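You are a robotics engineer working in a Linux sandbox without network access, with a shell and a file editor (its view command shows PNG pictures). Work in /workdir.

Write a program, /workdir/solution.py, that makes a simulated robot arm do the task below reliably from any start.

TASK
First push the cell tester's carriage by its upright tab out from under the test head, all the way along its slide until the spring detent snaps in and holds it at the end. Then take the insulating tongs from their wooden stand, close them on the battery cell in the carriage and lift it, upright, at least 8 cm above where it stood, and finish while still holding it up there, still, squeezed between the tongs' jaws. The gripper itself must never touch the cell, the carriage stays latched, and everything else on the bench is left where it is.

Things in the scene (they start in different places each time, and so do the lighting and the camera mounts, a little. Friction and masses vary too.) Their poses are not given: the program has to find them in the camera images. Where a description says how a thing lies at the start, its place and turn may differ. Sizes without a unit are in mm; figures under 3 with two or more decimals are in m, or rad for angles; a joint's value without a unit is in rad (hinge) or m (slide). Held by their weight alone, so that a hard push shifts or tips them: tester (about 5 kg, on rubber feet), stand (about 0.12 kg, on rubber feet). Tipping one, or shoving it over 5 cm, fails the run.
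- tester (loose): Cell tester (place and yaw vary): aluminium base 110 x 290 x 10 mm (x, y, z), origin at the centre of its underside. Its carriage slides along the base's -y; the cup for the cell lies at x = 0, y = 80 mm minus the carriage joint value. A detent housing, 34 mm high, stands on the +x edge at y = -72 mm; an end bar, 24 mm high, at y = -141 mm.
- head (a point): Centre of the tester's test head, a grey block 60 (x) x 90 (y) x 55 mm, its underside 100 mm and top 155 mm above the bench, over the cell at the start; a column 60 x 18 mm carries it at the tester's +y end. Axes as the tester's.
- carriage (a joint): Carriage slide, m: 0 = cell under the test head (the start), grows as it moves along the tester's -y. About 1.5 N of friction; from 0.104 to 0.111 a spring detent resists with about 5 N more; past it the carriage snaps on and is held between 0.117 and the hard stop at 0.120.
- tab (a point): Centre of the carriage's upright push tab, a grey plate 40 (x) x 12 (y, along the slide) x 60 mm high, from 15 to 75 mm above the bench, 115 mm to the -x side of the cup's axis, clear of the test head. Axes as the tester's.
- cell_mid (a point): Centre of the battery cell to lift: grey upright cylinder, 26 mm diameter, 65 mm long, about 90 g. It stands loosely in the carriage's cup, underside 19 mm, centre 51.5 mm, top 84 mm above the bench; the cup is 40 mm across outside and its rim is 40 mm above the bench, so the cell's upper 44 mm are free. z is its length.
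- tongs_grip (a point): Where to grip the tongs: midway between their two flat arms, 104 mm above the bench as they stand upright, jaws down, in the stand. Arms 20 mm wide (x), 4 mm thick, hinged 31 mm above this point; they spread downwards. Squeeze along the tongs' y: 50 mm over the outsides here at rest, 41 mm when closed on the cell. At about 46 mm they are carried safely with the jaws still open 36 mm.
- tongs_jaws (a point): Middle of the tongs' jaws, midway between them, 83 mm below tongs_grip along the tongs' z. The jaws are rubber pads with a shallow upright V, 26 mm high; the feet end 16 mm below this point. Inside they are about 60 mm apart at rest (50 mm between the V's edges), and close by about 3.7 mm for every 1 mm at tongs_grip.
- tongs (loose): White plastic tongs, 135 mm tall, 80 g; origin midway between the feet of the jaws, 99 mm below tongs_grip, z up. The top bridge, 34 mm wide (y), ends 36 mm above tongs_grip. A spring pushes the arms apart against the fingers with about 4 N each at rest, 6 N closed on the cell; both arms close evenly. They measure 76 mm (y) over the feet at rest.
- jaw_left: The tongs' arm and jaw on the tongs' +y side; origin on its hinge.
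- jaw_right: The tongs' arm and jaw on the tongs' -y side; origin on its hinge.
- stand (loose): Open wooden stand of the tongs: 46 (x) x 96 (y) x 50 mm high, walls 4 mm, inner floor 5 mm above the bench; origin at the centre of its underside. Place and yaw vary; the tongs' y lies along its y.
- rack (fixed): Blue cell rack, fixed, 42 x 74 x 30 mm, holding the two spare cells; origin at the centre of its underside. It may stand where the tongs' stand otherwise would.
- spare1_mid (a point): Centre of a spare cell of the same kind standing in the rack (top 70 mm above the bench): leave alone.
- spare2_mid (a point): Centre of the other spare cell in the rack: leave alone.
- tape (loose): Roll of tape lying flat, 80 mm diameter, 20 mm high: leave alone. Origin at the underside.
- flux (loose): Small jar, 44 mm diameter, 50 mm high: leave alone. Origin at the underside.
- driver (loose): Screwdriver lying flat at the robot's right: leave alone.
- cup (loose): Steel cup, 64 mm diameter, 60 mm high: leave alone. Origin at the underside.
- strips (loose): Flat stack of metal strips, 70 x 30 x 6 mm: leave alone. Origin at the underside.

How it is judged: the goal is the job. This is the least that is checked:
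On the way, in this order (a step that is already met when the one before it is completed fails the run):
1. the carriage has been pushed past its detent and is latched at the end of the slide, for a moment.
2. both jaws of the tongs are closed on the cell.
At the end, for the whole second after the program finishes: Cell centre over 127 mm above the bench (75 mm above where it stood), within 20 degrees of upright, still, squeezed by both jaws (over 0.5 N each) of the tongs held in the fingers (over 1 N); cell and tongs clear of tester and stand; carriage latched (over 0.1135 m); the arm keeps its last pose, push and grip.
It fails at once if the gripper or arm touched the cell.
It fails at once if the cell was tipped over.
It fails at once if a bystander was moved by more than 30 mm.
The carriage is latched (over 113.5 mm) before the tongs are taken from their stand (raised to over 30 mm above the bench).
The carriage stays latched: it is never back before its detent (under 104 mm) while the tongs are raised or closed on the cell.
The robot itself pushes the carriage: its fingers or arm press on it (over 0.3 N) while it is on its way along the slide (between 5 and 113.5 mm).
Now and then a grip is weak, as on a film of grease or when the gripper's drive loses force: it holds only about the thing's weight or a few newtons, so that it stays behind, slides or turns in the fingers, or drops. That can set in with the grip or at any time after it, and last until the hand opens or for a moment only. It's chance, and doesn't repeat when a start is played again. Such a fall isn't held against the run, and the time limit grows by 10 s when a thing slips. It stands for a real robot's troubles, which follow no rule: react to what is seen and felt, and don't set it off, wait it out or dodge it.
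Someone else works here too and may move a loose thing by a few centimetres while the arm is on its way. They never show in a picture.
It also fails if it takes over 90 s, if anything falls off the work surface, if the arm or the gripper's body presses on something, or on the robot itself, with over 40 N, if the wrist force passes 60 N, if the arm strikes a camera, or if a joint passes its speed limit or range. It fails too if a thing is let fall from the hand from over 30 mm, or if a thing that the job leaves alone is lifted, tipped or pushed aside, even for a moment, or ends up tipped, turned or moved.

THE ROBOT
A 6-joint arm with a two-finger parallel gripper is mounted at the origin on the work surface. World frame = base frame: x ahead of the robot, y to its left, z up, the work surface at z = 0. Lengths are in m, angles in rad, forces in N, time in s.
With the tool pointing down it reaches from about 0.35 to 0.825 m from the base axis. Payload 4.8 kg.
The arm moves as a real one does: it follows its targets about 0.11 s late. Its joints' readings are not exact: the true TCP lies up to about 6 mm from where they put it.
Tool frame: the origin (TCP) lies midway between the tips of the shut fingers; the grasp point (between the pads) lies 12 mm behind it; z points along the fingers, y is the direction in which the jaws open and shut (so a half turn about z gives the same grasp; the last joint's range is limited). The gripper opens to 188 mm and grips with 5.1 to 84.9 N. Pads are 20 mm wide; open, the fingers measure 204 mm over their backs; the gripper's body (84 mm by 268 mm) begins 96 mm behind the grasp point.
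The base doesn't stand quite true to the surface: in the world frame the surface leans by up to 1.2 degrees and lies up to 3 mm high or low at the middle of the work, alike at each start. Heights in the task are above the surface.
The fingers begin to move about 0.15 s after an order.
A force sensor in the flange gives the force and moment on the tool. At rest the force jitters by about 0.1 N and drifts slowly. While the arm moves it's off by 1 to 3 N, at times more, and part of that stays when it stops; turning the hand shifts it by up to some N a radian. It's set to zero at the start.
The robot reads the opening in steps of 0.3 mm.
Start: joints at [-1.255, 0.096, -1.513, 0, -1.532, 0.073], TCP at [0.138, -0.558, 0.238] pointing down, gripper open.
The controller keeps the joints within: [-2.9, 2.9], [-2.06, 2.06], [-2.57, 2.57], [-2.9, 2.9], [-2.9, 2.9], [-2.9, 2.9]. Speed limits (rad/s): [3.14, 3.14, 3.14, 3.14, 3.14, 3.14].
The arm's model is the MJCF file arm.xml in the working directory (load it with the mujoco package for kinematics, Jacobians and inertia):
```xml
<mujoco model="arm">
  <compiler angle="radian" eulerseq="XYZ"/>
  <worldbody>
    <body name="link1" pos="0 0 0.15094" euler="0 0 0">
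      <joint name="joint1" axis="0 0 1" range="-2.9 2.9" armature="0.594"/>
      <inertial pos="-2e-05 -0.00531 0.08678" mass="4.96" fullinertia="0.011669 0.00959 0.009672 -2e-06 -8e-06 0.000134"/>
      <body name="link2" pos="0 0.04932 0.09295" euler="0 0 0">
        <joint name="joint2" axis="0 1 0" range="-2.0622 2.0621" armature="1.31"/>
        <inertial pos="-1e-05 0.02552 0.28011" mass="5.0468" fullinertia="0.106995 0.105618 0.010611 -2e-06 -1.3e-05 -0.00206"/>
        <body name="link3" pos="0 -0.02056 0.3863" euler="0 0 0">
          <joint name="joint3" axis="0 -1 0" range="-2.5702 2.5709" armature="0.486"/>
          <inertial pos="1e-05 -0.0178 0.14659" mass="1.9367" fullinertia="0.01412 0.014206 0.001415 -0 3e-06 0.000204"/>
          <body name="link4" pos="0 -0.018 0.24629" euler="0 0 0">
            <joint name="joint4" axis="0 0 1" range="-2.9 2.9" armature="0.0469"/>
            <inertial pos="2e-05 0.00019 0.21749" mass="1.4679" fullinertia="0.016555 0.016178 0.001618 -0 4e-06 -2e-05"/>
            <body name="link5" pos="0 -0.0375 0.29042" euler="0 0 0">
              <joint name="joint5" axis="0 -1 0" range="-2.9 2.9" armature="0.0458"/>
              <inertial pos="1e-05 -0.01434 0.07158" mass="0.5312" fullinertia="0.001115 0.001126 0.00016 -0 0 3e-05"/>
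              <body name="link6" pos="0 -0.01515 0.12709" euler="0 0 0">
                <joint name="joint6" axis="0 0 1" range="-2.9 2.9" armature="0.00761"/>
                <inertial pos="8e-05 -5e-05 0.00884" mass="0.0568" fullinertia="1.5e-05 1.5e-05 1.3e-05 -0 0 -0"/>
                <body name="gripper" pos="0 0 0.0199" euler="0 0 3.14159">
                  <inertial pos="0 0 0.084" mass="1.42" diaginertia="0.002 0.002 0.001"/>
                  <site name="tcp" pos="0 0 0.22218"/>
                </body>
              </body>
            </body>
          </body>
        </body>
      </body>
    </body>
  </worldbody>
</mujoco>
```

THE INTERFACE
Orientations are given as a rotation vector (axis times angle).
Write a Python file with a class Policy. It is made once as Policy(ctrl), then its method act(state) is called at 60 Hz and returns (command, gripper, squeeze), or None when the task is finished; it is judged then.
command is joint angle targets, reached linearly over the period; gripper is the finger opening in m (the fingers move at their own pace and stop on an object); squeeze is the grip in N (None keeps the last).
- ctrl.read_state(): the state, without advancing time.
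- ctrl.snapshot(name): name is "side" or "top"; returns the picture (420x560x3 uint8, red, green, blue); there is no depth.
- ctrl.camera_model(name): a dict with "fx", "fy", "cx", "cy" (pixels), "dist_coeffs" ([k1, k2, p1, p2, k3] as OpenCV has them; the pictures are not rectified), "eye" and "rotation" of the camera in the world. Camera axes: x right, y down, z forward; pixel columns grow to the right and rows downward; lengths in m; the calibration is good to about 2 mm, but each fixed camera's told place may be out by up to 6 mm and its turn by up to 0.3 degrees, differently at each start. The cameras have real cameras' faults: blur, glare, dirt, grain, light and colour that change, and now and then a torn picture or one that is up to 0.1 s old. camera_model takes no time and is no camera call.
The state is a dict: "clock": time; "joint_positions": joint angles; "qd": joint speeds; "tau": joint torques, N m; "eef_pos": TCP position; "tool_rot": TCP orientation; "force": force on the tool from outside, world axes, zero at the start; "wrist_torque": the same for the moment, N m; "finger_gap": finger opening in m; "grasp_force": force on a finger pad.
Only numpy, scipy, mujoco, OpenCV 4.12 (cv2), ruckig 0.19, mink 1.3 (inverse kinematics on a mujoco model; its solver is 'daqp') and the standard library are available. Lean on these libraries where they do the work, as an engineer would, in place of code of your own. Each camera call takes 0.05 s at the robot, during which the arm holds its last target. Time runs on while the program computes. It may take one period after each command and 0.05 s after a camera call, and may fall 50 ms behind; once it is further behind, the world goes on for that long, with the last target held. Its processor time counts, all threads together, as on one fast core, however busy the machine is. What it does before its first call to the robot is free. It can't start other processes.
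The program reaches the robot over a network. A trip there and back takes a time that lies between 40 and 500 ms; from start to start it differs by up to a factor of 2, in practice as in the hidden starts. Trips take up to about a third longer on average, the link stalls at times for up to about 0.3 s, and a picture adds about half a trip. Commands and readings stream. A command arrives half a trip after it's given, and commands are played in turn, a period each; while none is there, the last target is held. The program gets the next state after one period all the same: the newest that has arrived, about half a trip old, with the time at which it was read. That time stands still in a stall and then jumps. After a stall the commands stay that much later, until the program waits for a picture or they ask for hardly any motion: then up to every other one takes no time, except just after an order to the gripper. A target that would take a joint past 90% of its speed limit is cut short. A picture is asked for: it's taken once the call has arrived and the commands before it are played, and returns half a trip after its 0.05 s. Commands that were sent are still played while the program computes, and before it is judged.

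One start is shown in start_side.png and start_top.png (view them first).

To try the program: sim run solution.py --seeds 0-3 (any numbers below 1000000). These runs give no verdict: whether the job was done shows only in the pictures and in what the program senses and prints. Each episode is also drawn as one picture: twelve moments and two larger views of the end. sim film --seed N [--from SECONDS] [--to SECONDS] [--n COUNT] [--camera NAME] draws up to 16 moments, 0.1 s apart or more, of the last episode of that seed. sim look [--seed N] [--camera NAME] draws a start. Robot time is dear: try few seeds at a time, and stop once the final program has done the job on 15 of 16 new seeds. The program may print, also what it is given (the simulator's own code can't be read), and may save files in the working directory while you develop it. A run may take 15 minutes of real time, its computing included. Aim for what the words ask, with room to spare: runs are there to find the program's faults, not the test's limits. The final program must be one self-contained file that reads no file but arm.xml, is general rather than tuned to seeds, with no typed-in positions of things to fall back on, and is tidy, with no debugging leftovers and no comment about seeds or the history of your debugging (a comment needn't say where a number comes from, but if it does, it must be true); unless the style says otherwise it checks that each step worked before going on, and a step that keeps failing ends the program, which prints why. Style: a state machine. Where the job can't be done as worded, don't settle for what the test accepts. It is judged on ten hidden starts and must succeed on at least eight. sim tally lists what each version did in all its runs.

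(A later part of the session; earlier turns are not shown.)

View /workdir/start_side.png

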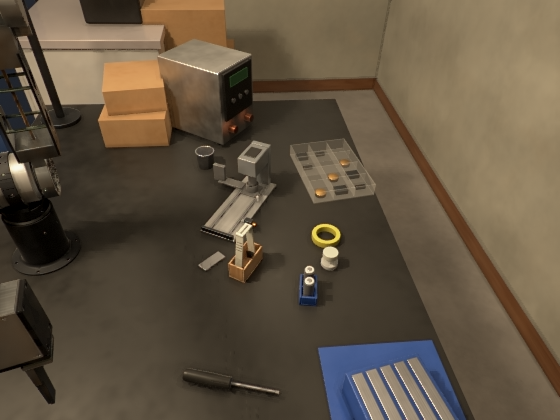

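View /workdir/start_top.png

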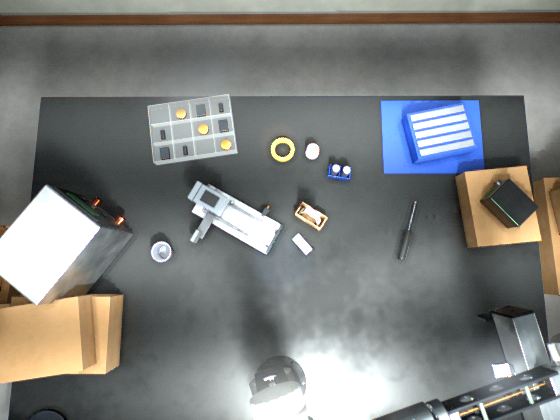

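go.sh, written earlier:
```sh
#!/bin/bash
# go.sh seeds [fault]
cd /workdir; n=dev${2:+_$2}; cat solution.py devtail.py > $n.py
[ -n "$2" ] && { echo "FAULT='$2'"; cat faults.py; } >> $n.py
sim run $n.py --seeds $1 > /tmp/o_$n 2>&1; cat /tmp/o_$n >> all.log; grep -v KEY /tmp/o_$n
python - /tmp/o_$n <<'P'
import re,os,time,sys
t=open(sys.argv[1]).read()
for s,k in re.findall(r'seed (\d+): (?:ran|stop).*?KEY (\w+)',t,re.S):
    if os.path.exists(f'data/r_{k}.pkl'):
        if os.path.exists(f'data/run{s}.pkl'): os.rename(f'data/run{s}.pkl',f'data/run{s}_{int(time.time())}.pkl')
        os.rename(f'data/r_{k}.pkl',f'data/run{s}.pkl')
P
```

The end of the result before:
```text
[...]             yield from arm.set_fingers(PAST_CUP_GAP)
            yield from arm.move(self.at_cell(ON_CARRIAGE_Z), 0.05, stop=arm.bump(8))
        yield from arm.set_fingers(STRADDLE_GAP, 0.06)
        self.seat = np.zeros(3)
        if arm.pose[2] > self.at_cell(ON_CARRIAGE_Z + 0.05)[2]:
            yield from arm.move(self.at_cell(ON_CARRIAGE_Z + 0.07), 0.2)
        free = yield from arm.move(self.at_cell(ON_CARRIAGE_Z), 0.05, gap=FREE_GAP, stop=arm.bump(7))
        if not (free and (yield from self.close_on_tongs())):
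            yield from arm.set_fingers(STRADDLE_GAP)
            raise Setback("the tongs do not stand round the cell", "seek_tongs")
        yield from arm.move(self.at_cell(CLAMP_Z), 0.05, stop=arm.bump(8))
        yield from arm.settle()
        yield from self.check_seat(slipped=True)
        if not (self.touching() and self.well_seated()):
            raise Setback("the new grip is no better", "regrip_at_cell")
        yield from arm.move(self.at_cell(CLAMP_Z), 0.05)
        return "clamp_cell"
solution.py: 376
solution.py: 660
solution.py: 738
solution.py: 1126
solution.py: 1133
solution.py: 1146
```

```bash
cd /workdir && sed -n 1,420p solution.py
```

```bash
cd /workdir && sed -n 420,800p solution.py
```

```bash
cd /workdir && sed -n 800,1200p solution.py
```

```bash
cd /workdir && cat go.sh devtail.py faults.py ov.py lg.py; ls data; sim tally | tail -40
```

```text
"""Latch the cell tester's carriage, take the tongs and lift the cell with them.

Things are found by comparing simple solid models with the camera pictures. Touching the
carriage's tab ties the side camera to the arm, and gives the cell's place to the arm directly.
Lengths are in m, except in the solid models, which are in mm.
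"""
from collections import Counter, namedtuple

import cv2
import mink
import mujoco
import numpy as np
import ruckig
from scipy.spatial.transform import Rotation

DT = 1 / 60
MM = 1e-3

# The bench in the arm's frame: its height at BENCH_MIDDLE and its slopes along x and y.
BENCH_MIDDLE = np.array([0.55, 0.0])
BENCH_HEIGHT = -0.0015
BENCH_SLOPE = np.array([-0.008, -0.014])

# Tester, in its own frame.
CUP_Y = 0.080           # cup and tab with the carriage at 0
TAB_X = -0.115
TAB_WIDTH = 0.040
TAB_THICKNESS = 0.012
# Places of the carriage on its slide.
SHORT_OF_DETENT = 0.078
DETENT = 0.104
LATCHED = 0.114
SLIDE_END = 0.120

GRIP_Z = 0.095          # above the tongs' feet; a little low, for more leverage on the jaws
STAND_FLOOR = 0.005
GRASP_POINT = 0.012     # behind the TCP

# Heights of the TCP above the bench.
TRAVEL_Z = 0.200
ABOVE_TAB_Z = 0.089
PUSH_Z = 0.062
# Heights of the tongs' feet above the bench.
CARRY_Z = 0.105
CLAMP_Z = 0.048
ON_CARRIAGE_Z = 0.014   # standing round the cup
TRIAL_LIFT = 0.014      # leaves the cell in the cup
LIFT = 0.097

# Finger openings.
STRADDLE_GAP = 0.084
PUSH_GAP = 0.036
REACH_GAP = 0.150       # clears tongs that have been moved by some centimetres
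FREE_GAP = 0.066        # just off the tongs
PAST_CUP_GAP = 0.051    # the jaws clear the cup
CARRY_GAP = 0.0475
PARALLEL_GAP = 0.042    # the arms lie flat on the pads
ON_CELL_GAP = (0.0402, 0.0440)      # empty jaws shut further
SHUT_GAP = 0.030

SQUEEZE = 55.0
TOUCH = 2.0             # N on a pad
CANTED = 4.5            # N; tongs that hang square in the fingers press with less
JOINT_STIFFNESS = np.array([1300, 2300, 2000, 750, 350, 100])     # N m / rad, roughly
MOVED = 0.004           # a thing seen this far from where it was has been moved
MAX_TRIES = 4


# ---------------------------------------------------------------- solid models

def turn(axis, angle):
    return Rotation.from_euler(axis, angle).as_matrix()


def on_bench(x, y, yaw):
    """Rotation and origin of a thing that stands on the bench."""
    lean = Rotation.from_rotvec([BENCH_SLOPE[1], -BENCH_SLOPE[0], 0]).as_matrix()
    z = BENCH_HEIGHT + BENCH_SLOPE @ (np.array([x, y]) - BENCH_MIDDLE)
    return lean @ turn("z", yaw), np.array([x, y, z])


def wrap_half_turn(angle, near=0.0):
    return near + (angle - near + np.pi / 2) % np.pi - np.pi / 2


def distance(a, b):
    """Between two places (x, y, yaw), as it shows 0.1 m from their origin."""
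    return np.linalg.norm((a[:3] - b[:3]) * [1, 1, 0.1])


Face = namedtuple("Face", "corners normal colour layer")


def prism(outline, z, colour, layer, rot=np.eye(3), at=(0, 0, 0)):
    """Faces (top, bottom, sides) of a convex prism. Higher layers are drawn over lower ones."""
    low, high = (np.c_[outline, np.full(len(outline), h)] for h in z)
    polygons = [high, low[::-1]]
    polygons += [np.array([low[i - 1], low[i], high[i], high[i - 1]]) for i in range(len(low))]
    faces = []
    for polygon in polygons:
        c = (polygon @ rot.T + at) * MM
        normal = np.cross(c[1] - c[0], c[2] - c[1])
        normal /= np.linalg.norm(normal)
        faces.append(Face(c, normal, np.ones(3) * colour * (0.65 + 0.35 * normal[2]), layer))
    return faces


def box(x, y, z, colour, layer, **placing):
    (x0, x1), (y0, y1) = sorted(x), sorted(y)
    return prism([(x0, y0), (x1, y0), (x1, y1), (x0, y1)], z, colour, layer, **placing)


def cylinder(radius, z, colour, layer):
    a = np.arange(10) * np.pi / 5
    return prism(np.c_[np.cos(a), np.sin(a)] * radius * 1.025, z, colour, layer)


class Shape:
    def __init__(self, faces):
        self.corners = np.vstack([f.corners for f in faces])
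        self.counts = np.array([len(f.corners) for f in faces])
        self.centres = np.array([f.corners.mean(0) for f in faces])
        self.normals = np.array([f.normal for f in faces])
        self.colours = np.array([f.colour for f in faces])
        self.layers = np.array([f.layer for f in faces])


WOOD = (1.3, 0.65, 0.0)     # as it looks in a vivid picture
TESTER = Shape(
    box((-55, 55), (-145, 145), (0, 10), 0.9, 0)                # base
    + box((-33, -27), (-138, 125), (10, 14), 0.7, 1)[:1]        # rails
    + box((27, 33), (-138, 125), (10, 14), 0.7, 1)[:1]
    + box((-50, 50), (-144, -138), (10, 24), 0.1, 2)            # end bar
    + box((53, 75), (-80, -64), (10, 34), 0.2, 2)               # detent housing
    + box((-25, 35), (125, 143), (10, 100), 0.7, 2)             # column
    + box((-25, 35), (35, 143), (100, 155), 0.8, 4)             # head
    + box((-13, 23), (55, 105), (155, 155.5), 0.3, 4.02)[:1])   # its dark panel
CARRIAGE = Shape(
    box((-33, 33), (-30, 30), (13, 17), 0.6, 1.5)               # plate
    + box((-115, -32), (-15, 15), (15, 21), 0.7, 2)             # outrigger
    + box((-135, -95), (-6, 6), (15, 75), 0.75, 4)              # tab
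    + cylinder(20, (16, 40), 0.7, 3))                           # cup
CELL = Shape(cylinder(13, (40, 84), 1.1, 3.5)[:1] + cylinder(13, (40, 84), 0.7, 3.5)[2:])
STAND = Shape(
    box((-19, 19), (-44, 44), (0, 5), WOOD, 0)[:1]
    + [f._replace(normal=-f.normal) for f in box((-19, 19), (-44, 44), (5, 50), WOOD, 1)[2:]]
    + box((-23, 23), (-48, 48), (0, 50), WOOD, 3)[2:]
    + [box((19 * s, 23 * s), (-48, 48), (0, 50), WOOD, 3)[0] for s in (-1, 1)]
    + [box((-19, 19), (44 * s, 48 * s), (0, 50), WOOD, 3)[0] for s in (-1, 1)])
HAND = Shape(
    box((-26, 26), (-130, 130), (123, 218), 0.6, 9)
    + box((-15, 15), (-130, 130), (108, 123), 0.2, 8)[2:]
    + cylinder(25, (218, 340), 0.25, 10))
FINGER = Shape(box((-10.5, 10.5), (-4, 4), (0, 108), 0.3, 4)[2:])
REST_SPREAD = 0.129


def tongs_shape(spread, low_layer):
    """The tongs with each arm `spread` rad out of the upright."""
    faces = box((-10.5, 10.5), (-23, 23), (127, 134), 1.0, 4)
    for s in (-1, 1):
        hinge = dict(rot=turn("x", s * spread), at=(0, s * 19, 130))
        faces += box((-10, 10), (-2, 2), (-85, 0), 1.0, 4, **hinge)[2:]
        faces += box((-10, 10), (-2, 2), (-130, -85), 1.0, low_layer, **hinge)[2:]
        faces += box((-13, 13), (-2 * s, -9 * s), (-127, -101), 0.08, low_layer, **hinge)
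    return Shape(faces)


TONGS_AT_REST = tongs_shape(REST_SPREAD, 2)


def tester_parts(pose):
    """pose: x, y, yaw, carriage."""
    rot, origin = on_bench(*pose[:3])
    cup = origin + rot[:, 1] * (CUP_Y - pose[3])
    return [(TESTER, rot, origin), (CARRIAGE, rot, cup), (CELL, rot, cup)]


def stand_parts(pose):
    """pose: x, y, yaw, and if the tongs are in it their x, y, yaw and pitch in the stand."""
    rot, origin = on_bench(*pose[:3])
    if len(pose) == 3:
        return [(STAND, rot, origin)]
    feet = origin + rot @ [pose[3], pose[4], STAND_FLOOR]
    return [(STAND, rot, origin), (TONGS_AT_REST, rot @ turn("ZY", pose[5:7]), feet)]


def hand_frame(state):
    """The tool's frame turned over, so that z points up as the things' z does."""
    rot = Rotation.from_rotvec(state["tool_rot"]).as_matrix()
    return rot @ np.diag([1.0, -1.0, -1.0]), np.array(state["eef_pos"])


def hand_parts(state):
    rot, tcp = hand_frame(state)
    out = rot[:, 1] * (state["finger_gap"] / 2 + 0.004)
    return [(FINGER, rot, tcp + out), (FINGER, rot, tcp - out), (HAND, rot, tcp)]


def tongs_in_hand(seat):
    """Rotation and origin of the tongs in the hand's frame. seat: x, slide down, pitch."""
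    rot = turn("y", seat[2])
    return rot, np.array([seat[0], 0, GRASP_POINT - seat[1]]) - rot[:, 2] * GRIP_Z


# ---------------------------------------------------------------- vision

class Camera:
    def __init__(self, model):
        self.matrix = np.array([[model["fx"], 0, model["cx"]],
                                [0, model["fy"], model["cy"]], [0, 0, 1.0]])
        self.distortion = np.array(model["dist_coeffs"], float)
        self.eye = np.array(model["eye"], float)
        self.rot = Rotation.from_rotvec(model["rotation"]).as_matrix()
        self.shift = np.zeros(2)    # pixels; takes up the error of the mount

    def project(self, points):
        local = (points.reshape(-1, 3) - self.eye) @ self.rot
        pixels = cv2.projectPoints(local, np.zeros(3), np.zeros(3), self.matrix, self.distortion)
        return pixels[0].reshape(points.shape[:-1] + (2,)) + self.shift


def blur(image, sigma):
    return cv2.GaussianBlur(image, (0, 0), sigma)


def band_pass(image, sigma):
    return blur(image, sigma) - blur(image, sigma + 2.5)


def vivid(view):
    """The view with stronger colours, in which wood stands out even in glare or shadow."""
    camera, image = view
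    grey = image.mean(2, keepdims=True)
    return camera, grey + 4 * (image - grey)


def outline(x, y, step, bright=1, axes=(0, 1)):
    """Points round a rectangle, each with the direction in which it gets brighter there."""
    rows = []
    for k in axes:
        across, along = ((x, y), (y, x))[k]
        for edge, inward in zip(across, (1, -1)):
            for t in np.arange(along[0] + step / 2, along[1], step):
                rows.append((edge * MM, t * MM, inward * bright, 0) if k == 0
                            else (t * MM, edge * MM, 0, inward * bright))
    return np.array(rows)


# Level outlines for the coarse search: height, colour mix, points.
GREY, WARM = np.float32([1, 1, 1]) / 3, np.float32([1, 0, -1])
TESTER_OUTLINES = [
    (0.008, GREY, outline((-55, 55), (-140, 140), 12, axes=(0,))),
    (0.024, GREY, outline((-48, 48), (-138, 0), 8, axes=(1,))[:12]),
    (0.155, GREY, np.vstack([outline((-25, 35), (35, 143), 12),
                             outline((-13, 23), (55, 105), 7, bright=-1)]))]
STAND_OUTLINES = [
    (0.003, WARM, outline((-23, 23), (-48, 48), 9)),
    (0.050, WARM, outline((-23, 23), (-48, 48), 7)),
    (0.138, GREY, outline((-10, 10), (-22, 22), 7))]


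def search(views, outlines, low, high, yaws):
    """The few places (x, y, yaw) between the corners low and high where the outlines fit best."""
    step = 0.004
    rim = int(max(np.linalg.norm(o[2][:, :2], axis=1).max() for o in outlines) / step) + 2
    xs, ys = (np.arange(a - rim * step, b + rim * step, step) for a, b in zip(low, high))
    grid = np.stack(np.meshgrid(xs, ys, indexing="ij"), -1)
    ground = BENCH_HEIGHT + (grid - BENCH_MIDDLE) @ BENCH_SLOPE
    slopes = []
    for height, mix, _ in outlines:
        total = 0
        for camera, image in views:
            pixels = camera.project(np.dstack([grid, ground + height])).astype(np.float32)
            level = cv2.remap(blur(image @ mix, 0.7), pixels, None, cv2.INTER_LINEAR,
                              borderMode=cv2.BORDER_REPLICATE)
            gradient = np.dstack(np.gradient(blur(level, 0.8)))
            size = np.linalg.norm(gradient, axis=2, keepdims=True)
            total = total + gradient / (size + 3 * np.median(size) + 0.5)
        slopes.append(total)

    rows, cols = len(xs) - 2 * rim, len(ys) - 2 * rim
    scores = np.zeros((len(yaws), rows, cols), np.float32)
    for score, yaw in zip(scores, yaws):
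        rot = turn("z", yaw)[:2, :2]
        for slope, (_, _, points) in zip(slopes, outlines):
            along = {n: slope @ np.float32(rot @ n) for n in set(map(tuple, points[:, 2:]))}
            cells = np.rint(points[:, :2] @ rot.T / step).astype(int) + rim
            for (i, j), normal in zip(cells, points[:, 2:]):
                score += along[tuple(normal)][i:i + rows, j:j + cols]

    best, found = scores.max(0), []
    floor = 0.8 * best.max()
    while len(found) < 3 and (not found or best.max() > floor):
        i, j = np.unravel_index(best.argmax(), best.shape)
        found.append(np.r_[grid[i + rim, j + rim], yaws[scores[:, i, j].argmax()]])
        best[max(i - 3, 0):i + 4, max(j - 3, 0):j + 5] = -np.inf
    return found


class Sketch:
    """The faces of some placed shapes as a camera sees them, in a window round the subject."""
    FINE = 4    # samples per pixel and direction

    def __init__(self, camera, subject, others, image_shape):
        self.camera, self.others = camera, others
        parts = subject + others
        rays = np.vstack([s.centres @ r.T + t for s, r, t in parts]) - camera.eye
        facing = (rays * np.vstack([s.normals @ r.T for s, r, _ in parts])).sum(1) < 0
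        depth = np.hypot(*rays[:, :2].T) - np.concatenate([p[0].layers for p in parts])
        ends = np.cumsum(np.r_[0, np.concatenate([p[0].counts for p in parts])])

        self.pixels = self.project(subject)
        own = self.pixels[:sum(len(p[0].corners) for p in subject)]
        limit = np.array(image_shape[1::-1])
        self.low = np.clip(own.min(0) - 7, 0, limit - 16).astype(int)
        self.high = np.clip(own.max(0) + 8, self.low + 16, limit).astype(int)
        self.size = tuple(self.high - self.low)

        def in_window(i):
            face = self.pixels[ends[i]:ends[i + 1]]
            return (face.max(0) > self.low).all() and (face.min(0) < self.high).all()

        order = np.array([i for i in np.argsort(-depth) if facing[i] and in_window(i)], int)
        self.spans = [slice(ends[i], ends[i + 1]) for i in order]
        self.is_subject = np.r_[False, ends[order] < len(own)]
        colours = np.vstack([p[0].colours for p in parts])[order]
        self.colours = np.vstack([[0.3] * 3, colours]).astype(np.float32)   # bench first

    def project(self, subject):
        parts = subject + self.others
        return self.camera.project(np.vstack([s.corners @ r.T + t for s, r, t in parts]))

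    def labels(self, pixels, with_subject=True):
        labels = np.zeros((self.size[1] * self.FINE, self.size[0] * self.FINE), np.uint8)
        fixed = np.rint(((pixels - self.low + 0.5) * self.FINE - 0.5) * 16).astype(np.int32)
        for label, span in enumerate(self.spans, 1):
            if with_subject or not self.is_subject[label]:
                cv2.fillConvexPoly(labels, fixed[span], label, cv2.LINE_8, 4)
        return labels

    def shares(self, pixels, with_subject=True):
        """For each pixel, the share of it that each face covers."""
        (w, h), n, fine = self.size, len(self.colours), self.FINE
        cell = (np.arange(h * fine) // fine * w)[:, None] + np.arange(w * fine) // fine
        bins = cell * n + self.labels(pixels, with_subject)
        counts = np.bincount(bins.ravel(), minlength=w * h * n)
        return counts.astype(np.float32).reshape(h, w, n) / fine ** 2

    def paint(self, pixels, colours):
        fine = colours.take(self.labels(pixels), 0)
        return cv2.resize(fine, self.size, interpolation=cv2.INTER_AREA)

    def crop(self, image):
        return image[self.low[1]:self.high[1], self.low[0]:self.high[0]]


class Match:
    """A sketch coloured to match a picture, in the detail of one scale round the subject."""

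    def __init__(self, sketch, image, shift, scale):
        self.sketch, self.pixels, self.scale = sketch, sketch.pixels + shift, scale
        self.sigma = np.hypot(scale, 0.6)   # with the lens's blur
        self.shares = sketch.shares(self.pixels)
        subject = (self.shares[..., sketch.is_subject].sum(2) > 0.1).astype(np.uint8)
        self.near = cv2.dilate(subject, np.ones((7, 7))) > 0
        self.visible = self.near.sum() > 50
        if self.visible:
            self.seen = band_pass(sketch.crop(image), scale)[self.near]
            self.colours, self.residual, self.weight = self.colour(self.shares)

    def colour(self, shares):
        """Robust least squares for the faces' colours, drawn towards their usual ones."""
        basis = band_pass(shares, self.sigma)[self.near]
        plain = basis @ self.sketch.colours
        usual = self.sketch.colours * max((plain * self.seen).sum() / ((plain ** 2).sum() + 1e-6), 10)
        ridge = np.eye(len(usual)) * (0.08 if self.scale < 1.8 else 0.3)
        weight = np.ones(len(basis), np.float32)
        for _ in range(2):
            weighted = basis.T * weight
            tint = np.linalg.solve(weighted @ basis + ridge, weighted @ (self.seen - basis @ usual))
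            colours = (usual + tint).astype(np.float32)
            residual = self.seen - basis @ colours
            error = (residual ** 2).sum(1)
            noise = 2 * np.median(error) + 1
            weight = 1 / (1 + error / (2 * noise))
        return colours, residual, weight / noise

    def normal_equations(self, nudged):
        """For the pose, given the subject nudged in each of its terms, and the picture's shift."""
        sketch, columns = self.sketch, []
        for subject in nudged:
            flow = (sketch.project(subject) - sketch.pixels) / NUDGE
            h = 0.5 / max(np.abs(flow).max(), 1e-6)
            ahead, behind = (sketch.paint(self.pixels + s * flow, self.colours) for s in (h, -h))
            columns.append(band_pass(ahead - behind, self.sigma)[self.near] / (2 * h))
        painted = band_pass(self.shares @ self.colours, self.sigma)
        columns += [-np.gradient(painted, axis=axis)[self.near] for axis in (1, 0)]
        jacobian = np.reshape(columns, (len(columns), -1))
        weighted = jacobian * np.repeat(self.weight, 3) / (6 * self.sigma ** 2 + 2)
        return weighted @ jacobian.T, weighted @ self.residual.ravel()

    def score(self):
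        """The share that the subject explains of the detail that the other shapes do not."""
        if not self.visible:
            return 0.0
        without = self.colour(self.sketch.shares(self.pixels, with_subject=False))[1]
        return 1 - (self.residual ** 2).sum() / ((without ** 2).sum() + 1e-6)


Fit = namedtuple("Fit", "pose shifts score")
NUDGE = 1e-4
FROM_AFAR = (2, 2, 1.5, 1.5, 1, 1, 0.6, 0.6, 0.6, 0.6)
FROM_NEAR = (1.5, 1, 0.6, 0.6, 0.6)


def fit(views, parts_at, guess, spread, others=(), shift_spread=0.02, scales=FROM_AFAR):
    """Refine a pose, and a shift of each picture, by Gauss-Newton from blurred to sharp."""
    n = len(guess)
    start = np.r_[guess, np.zeros(2 * len(views))]
```

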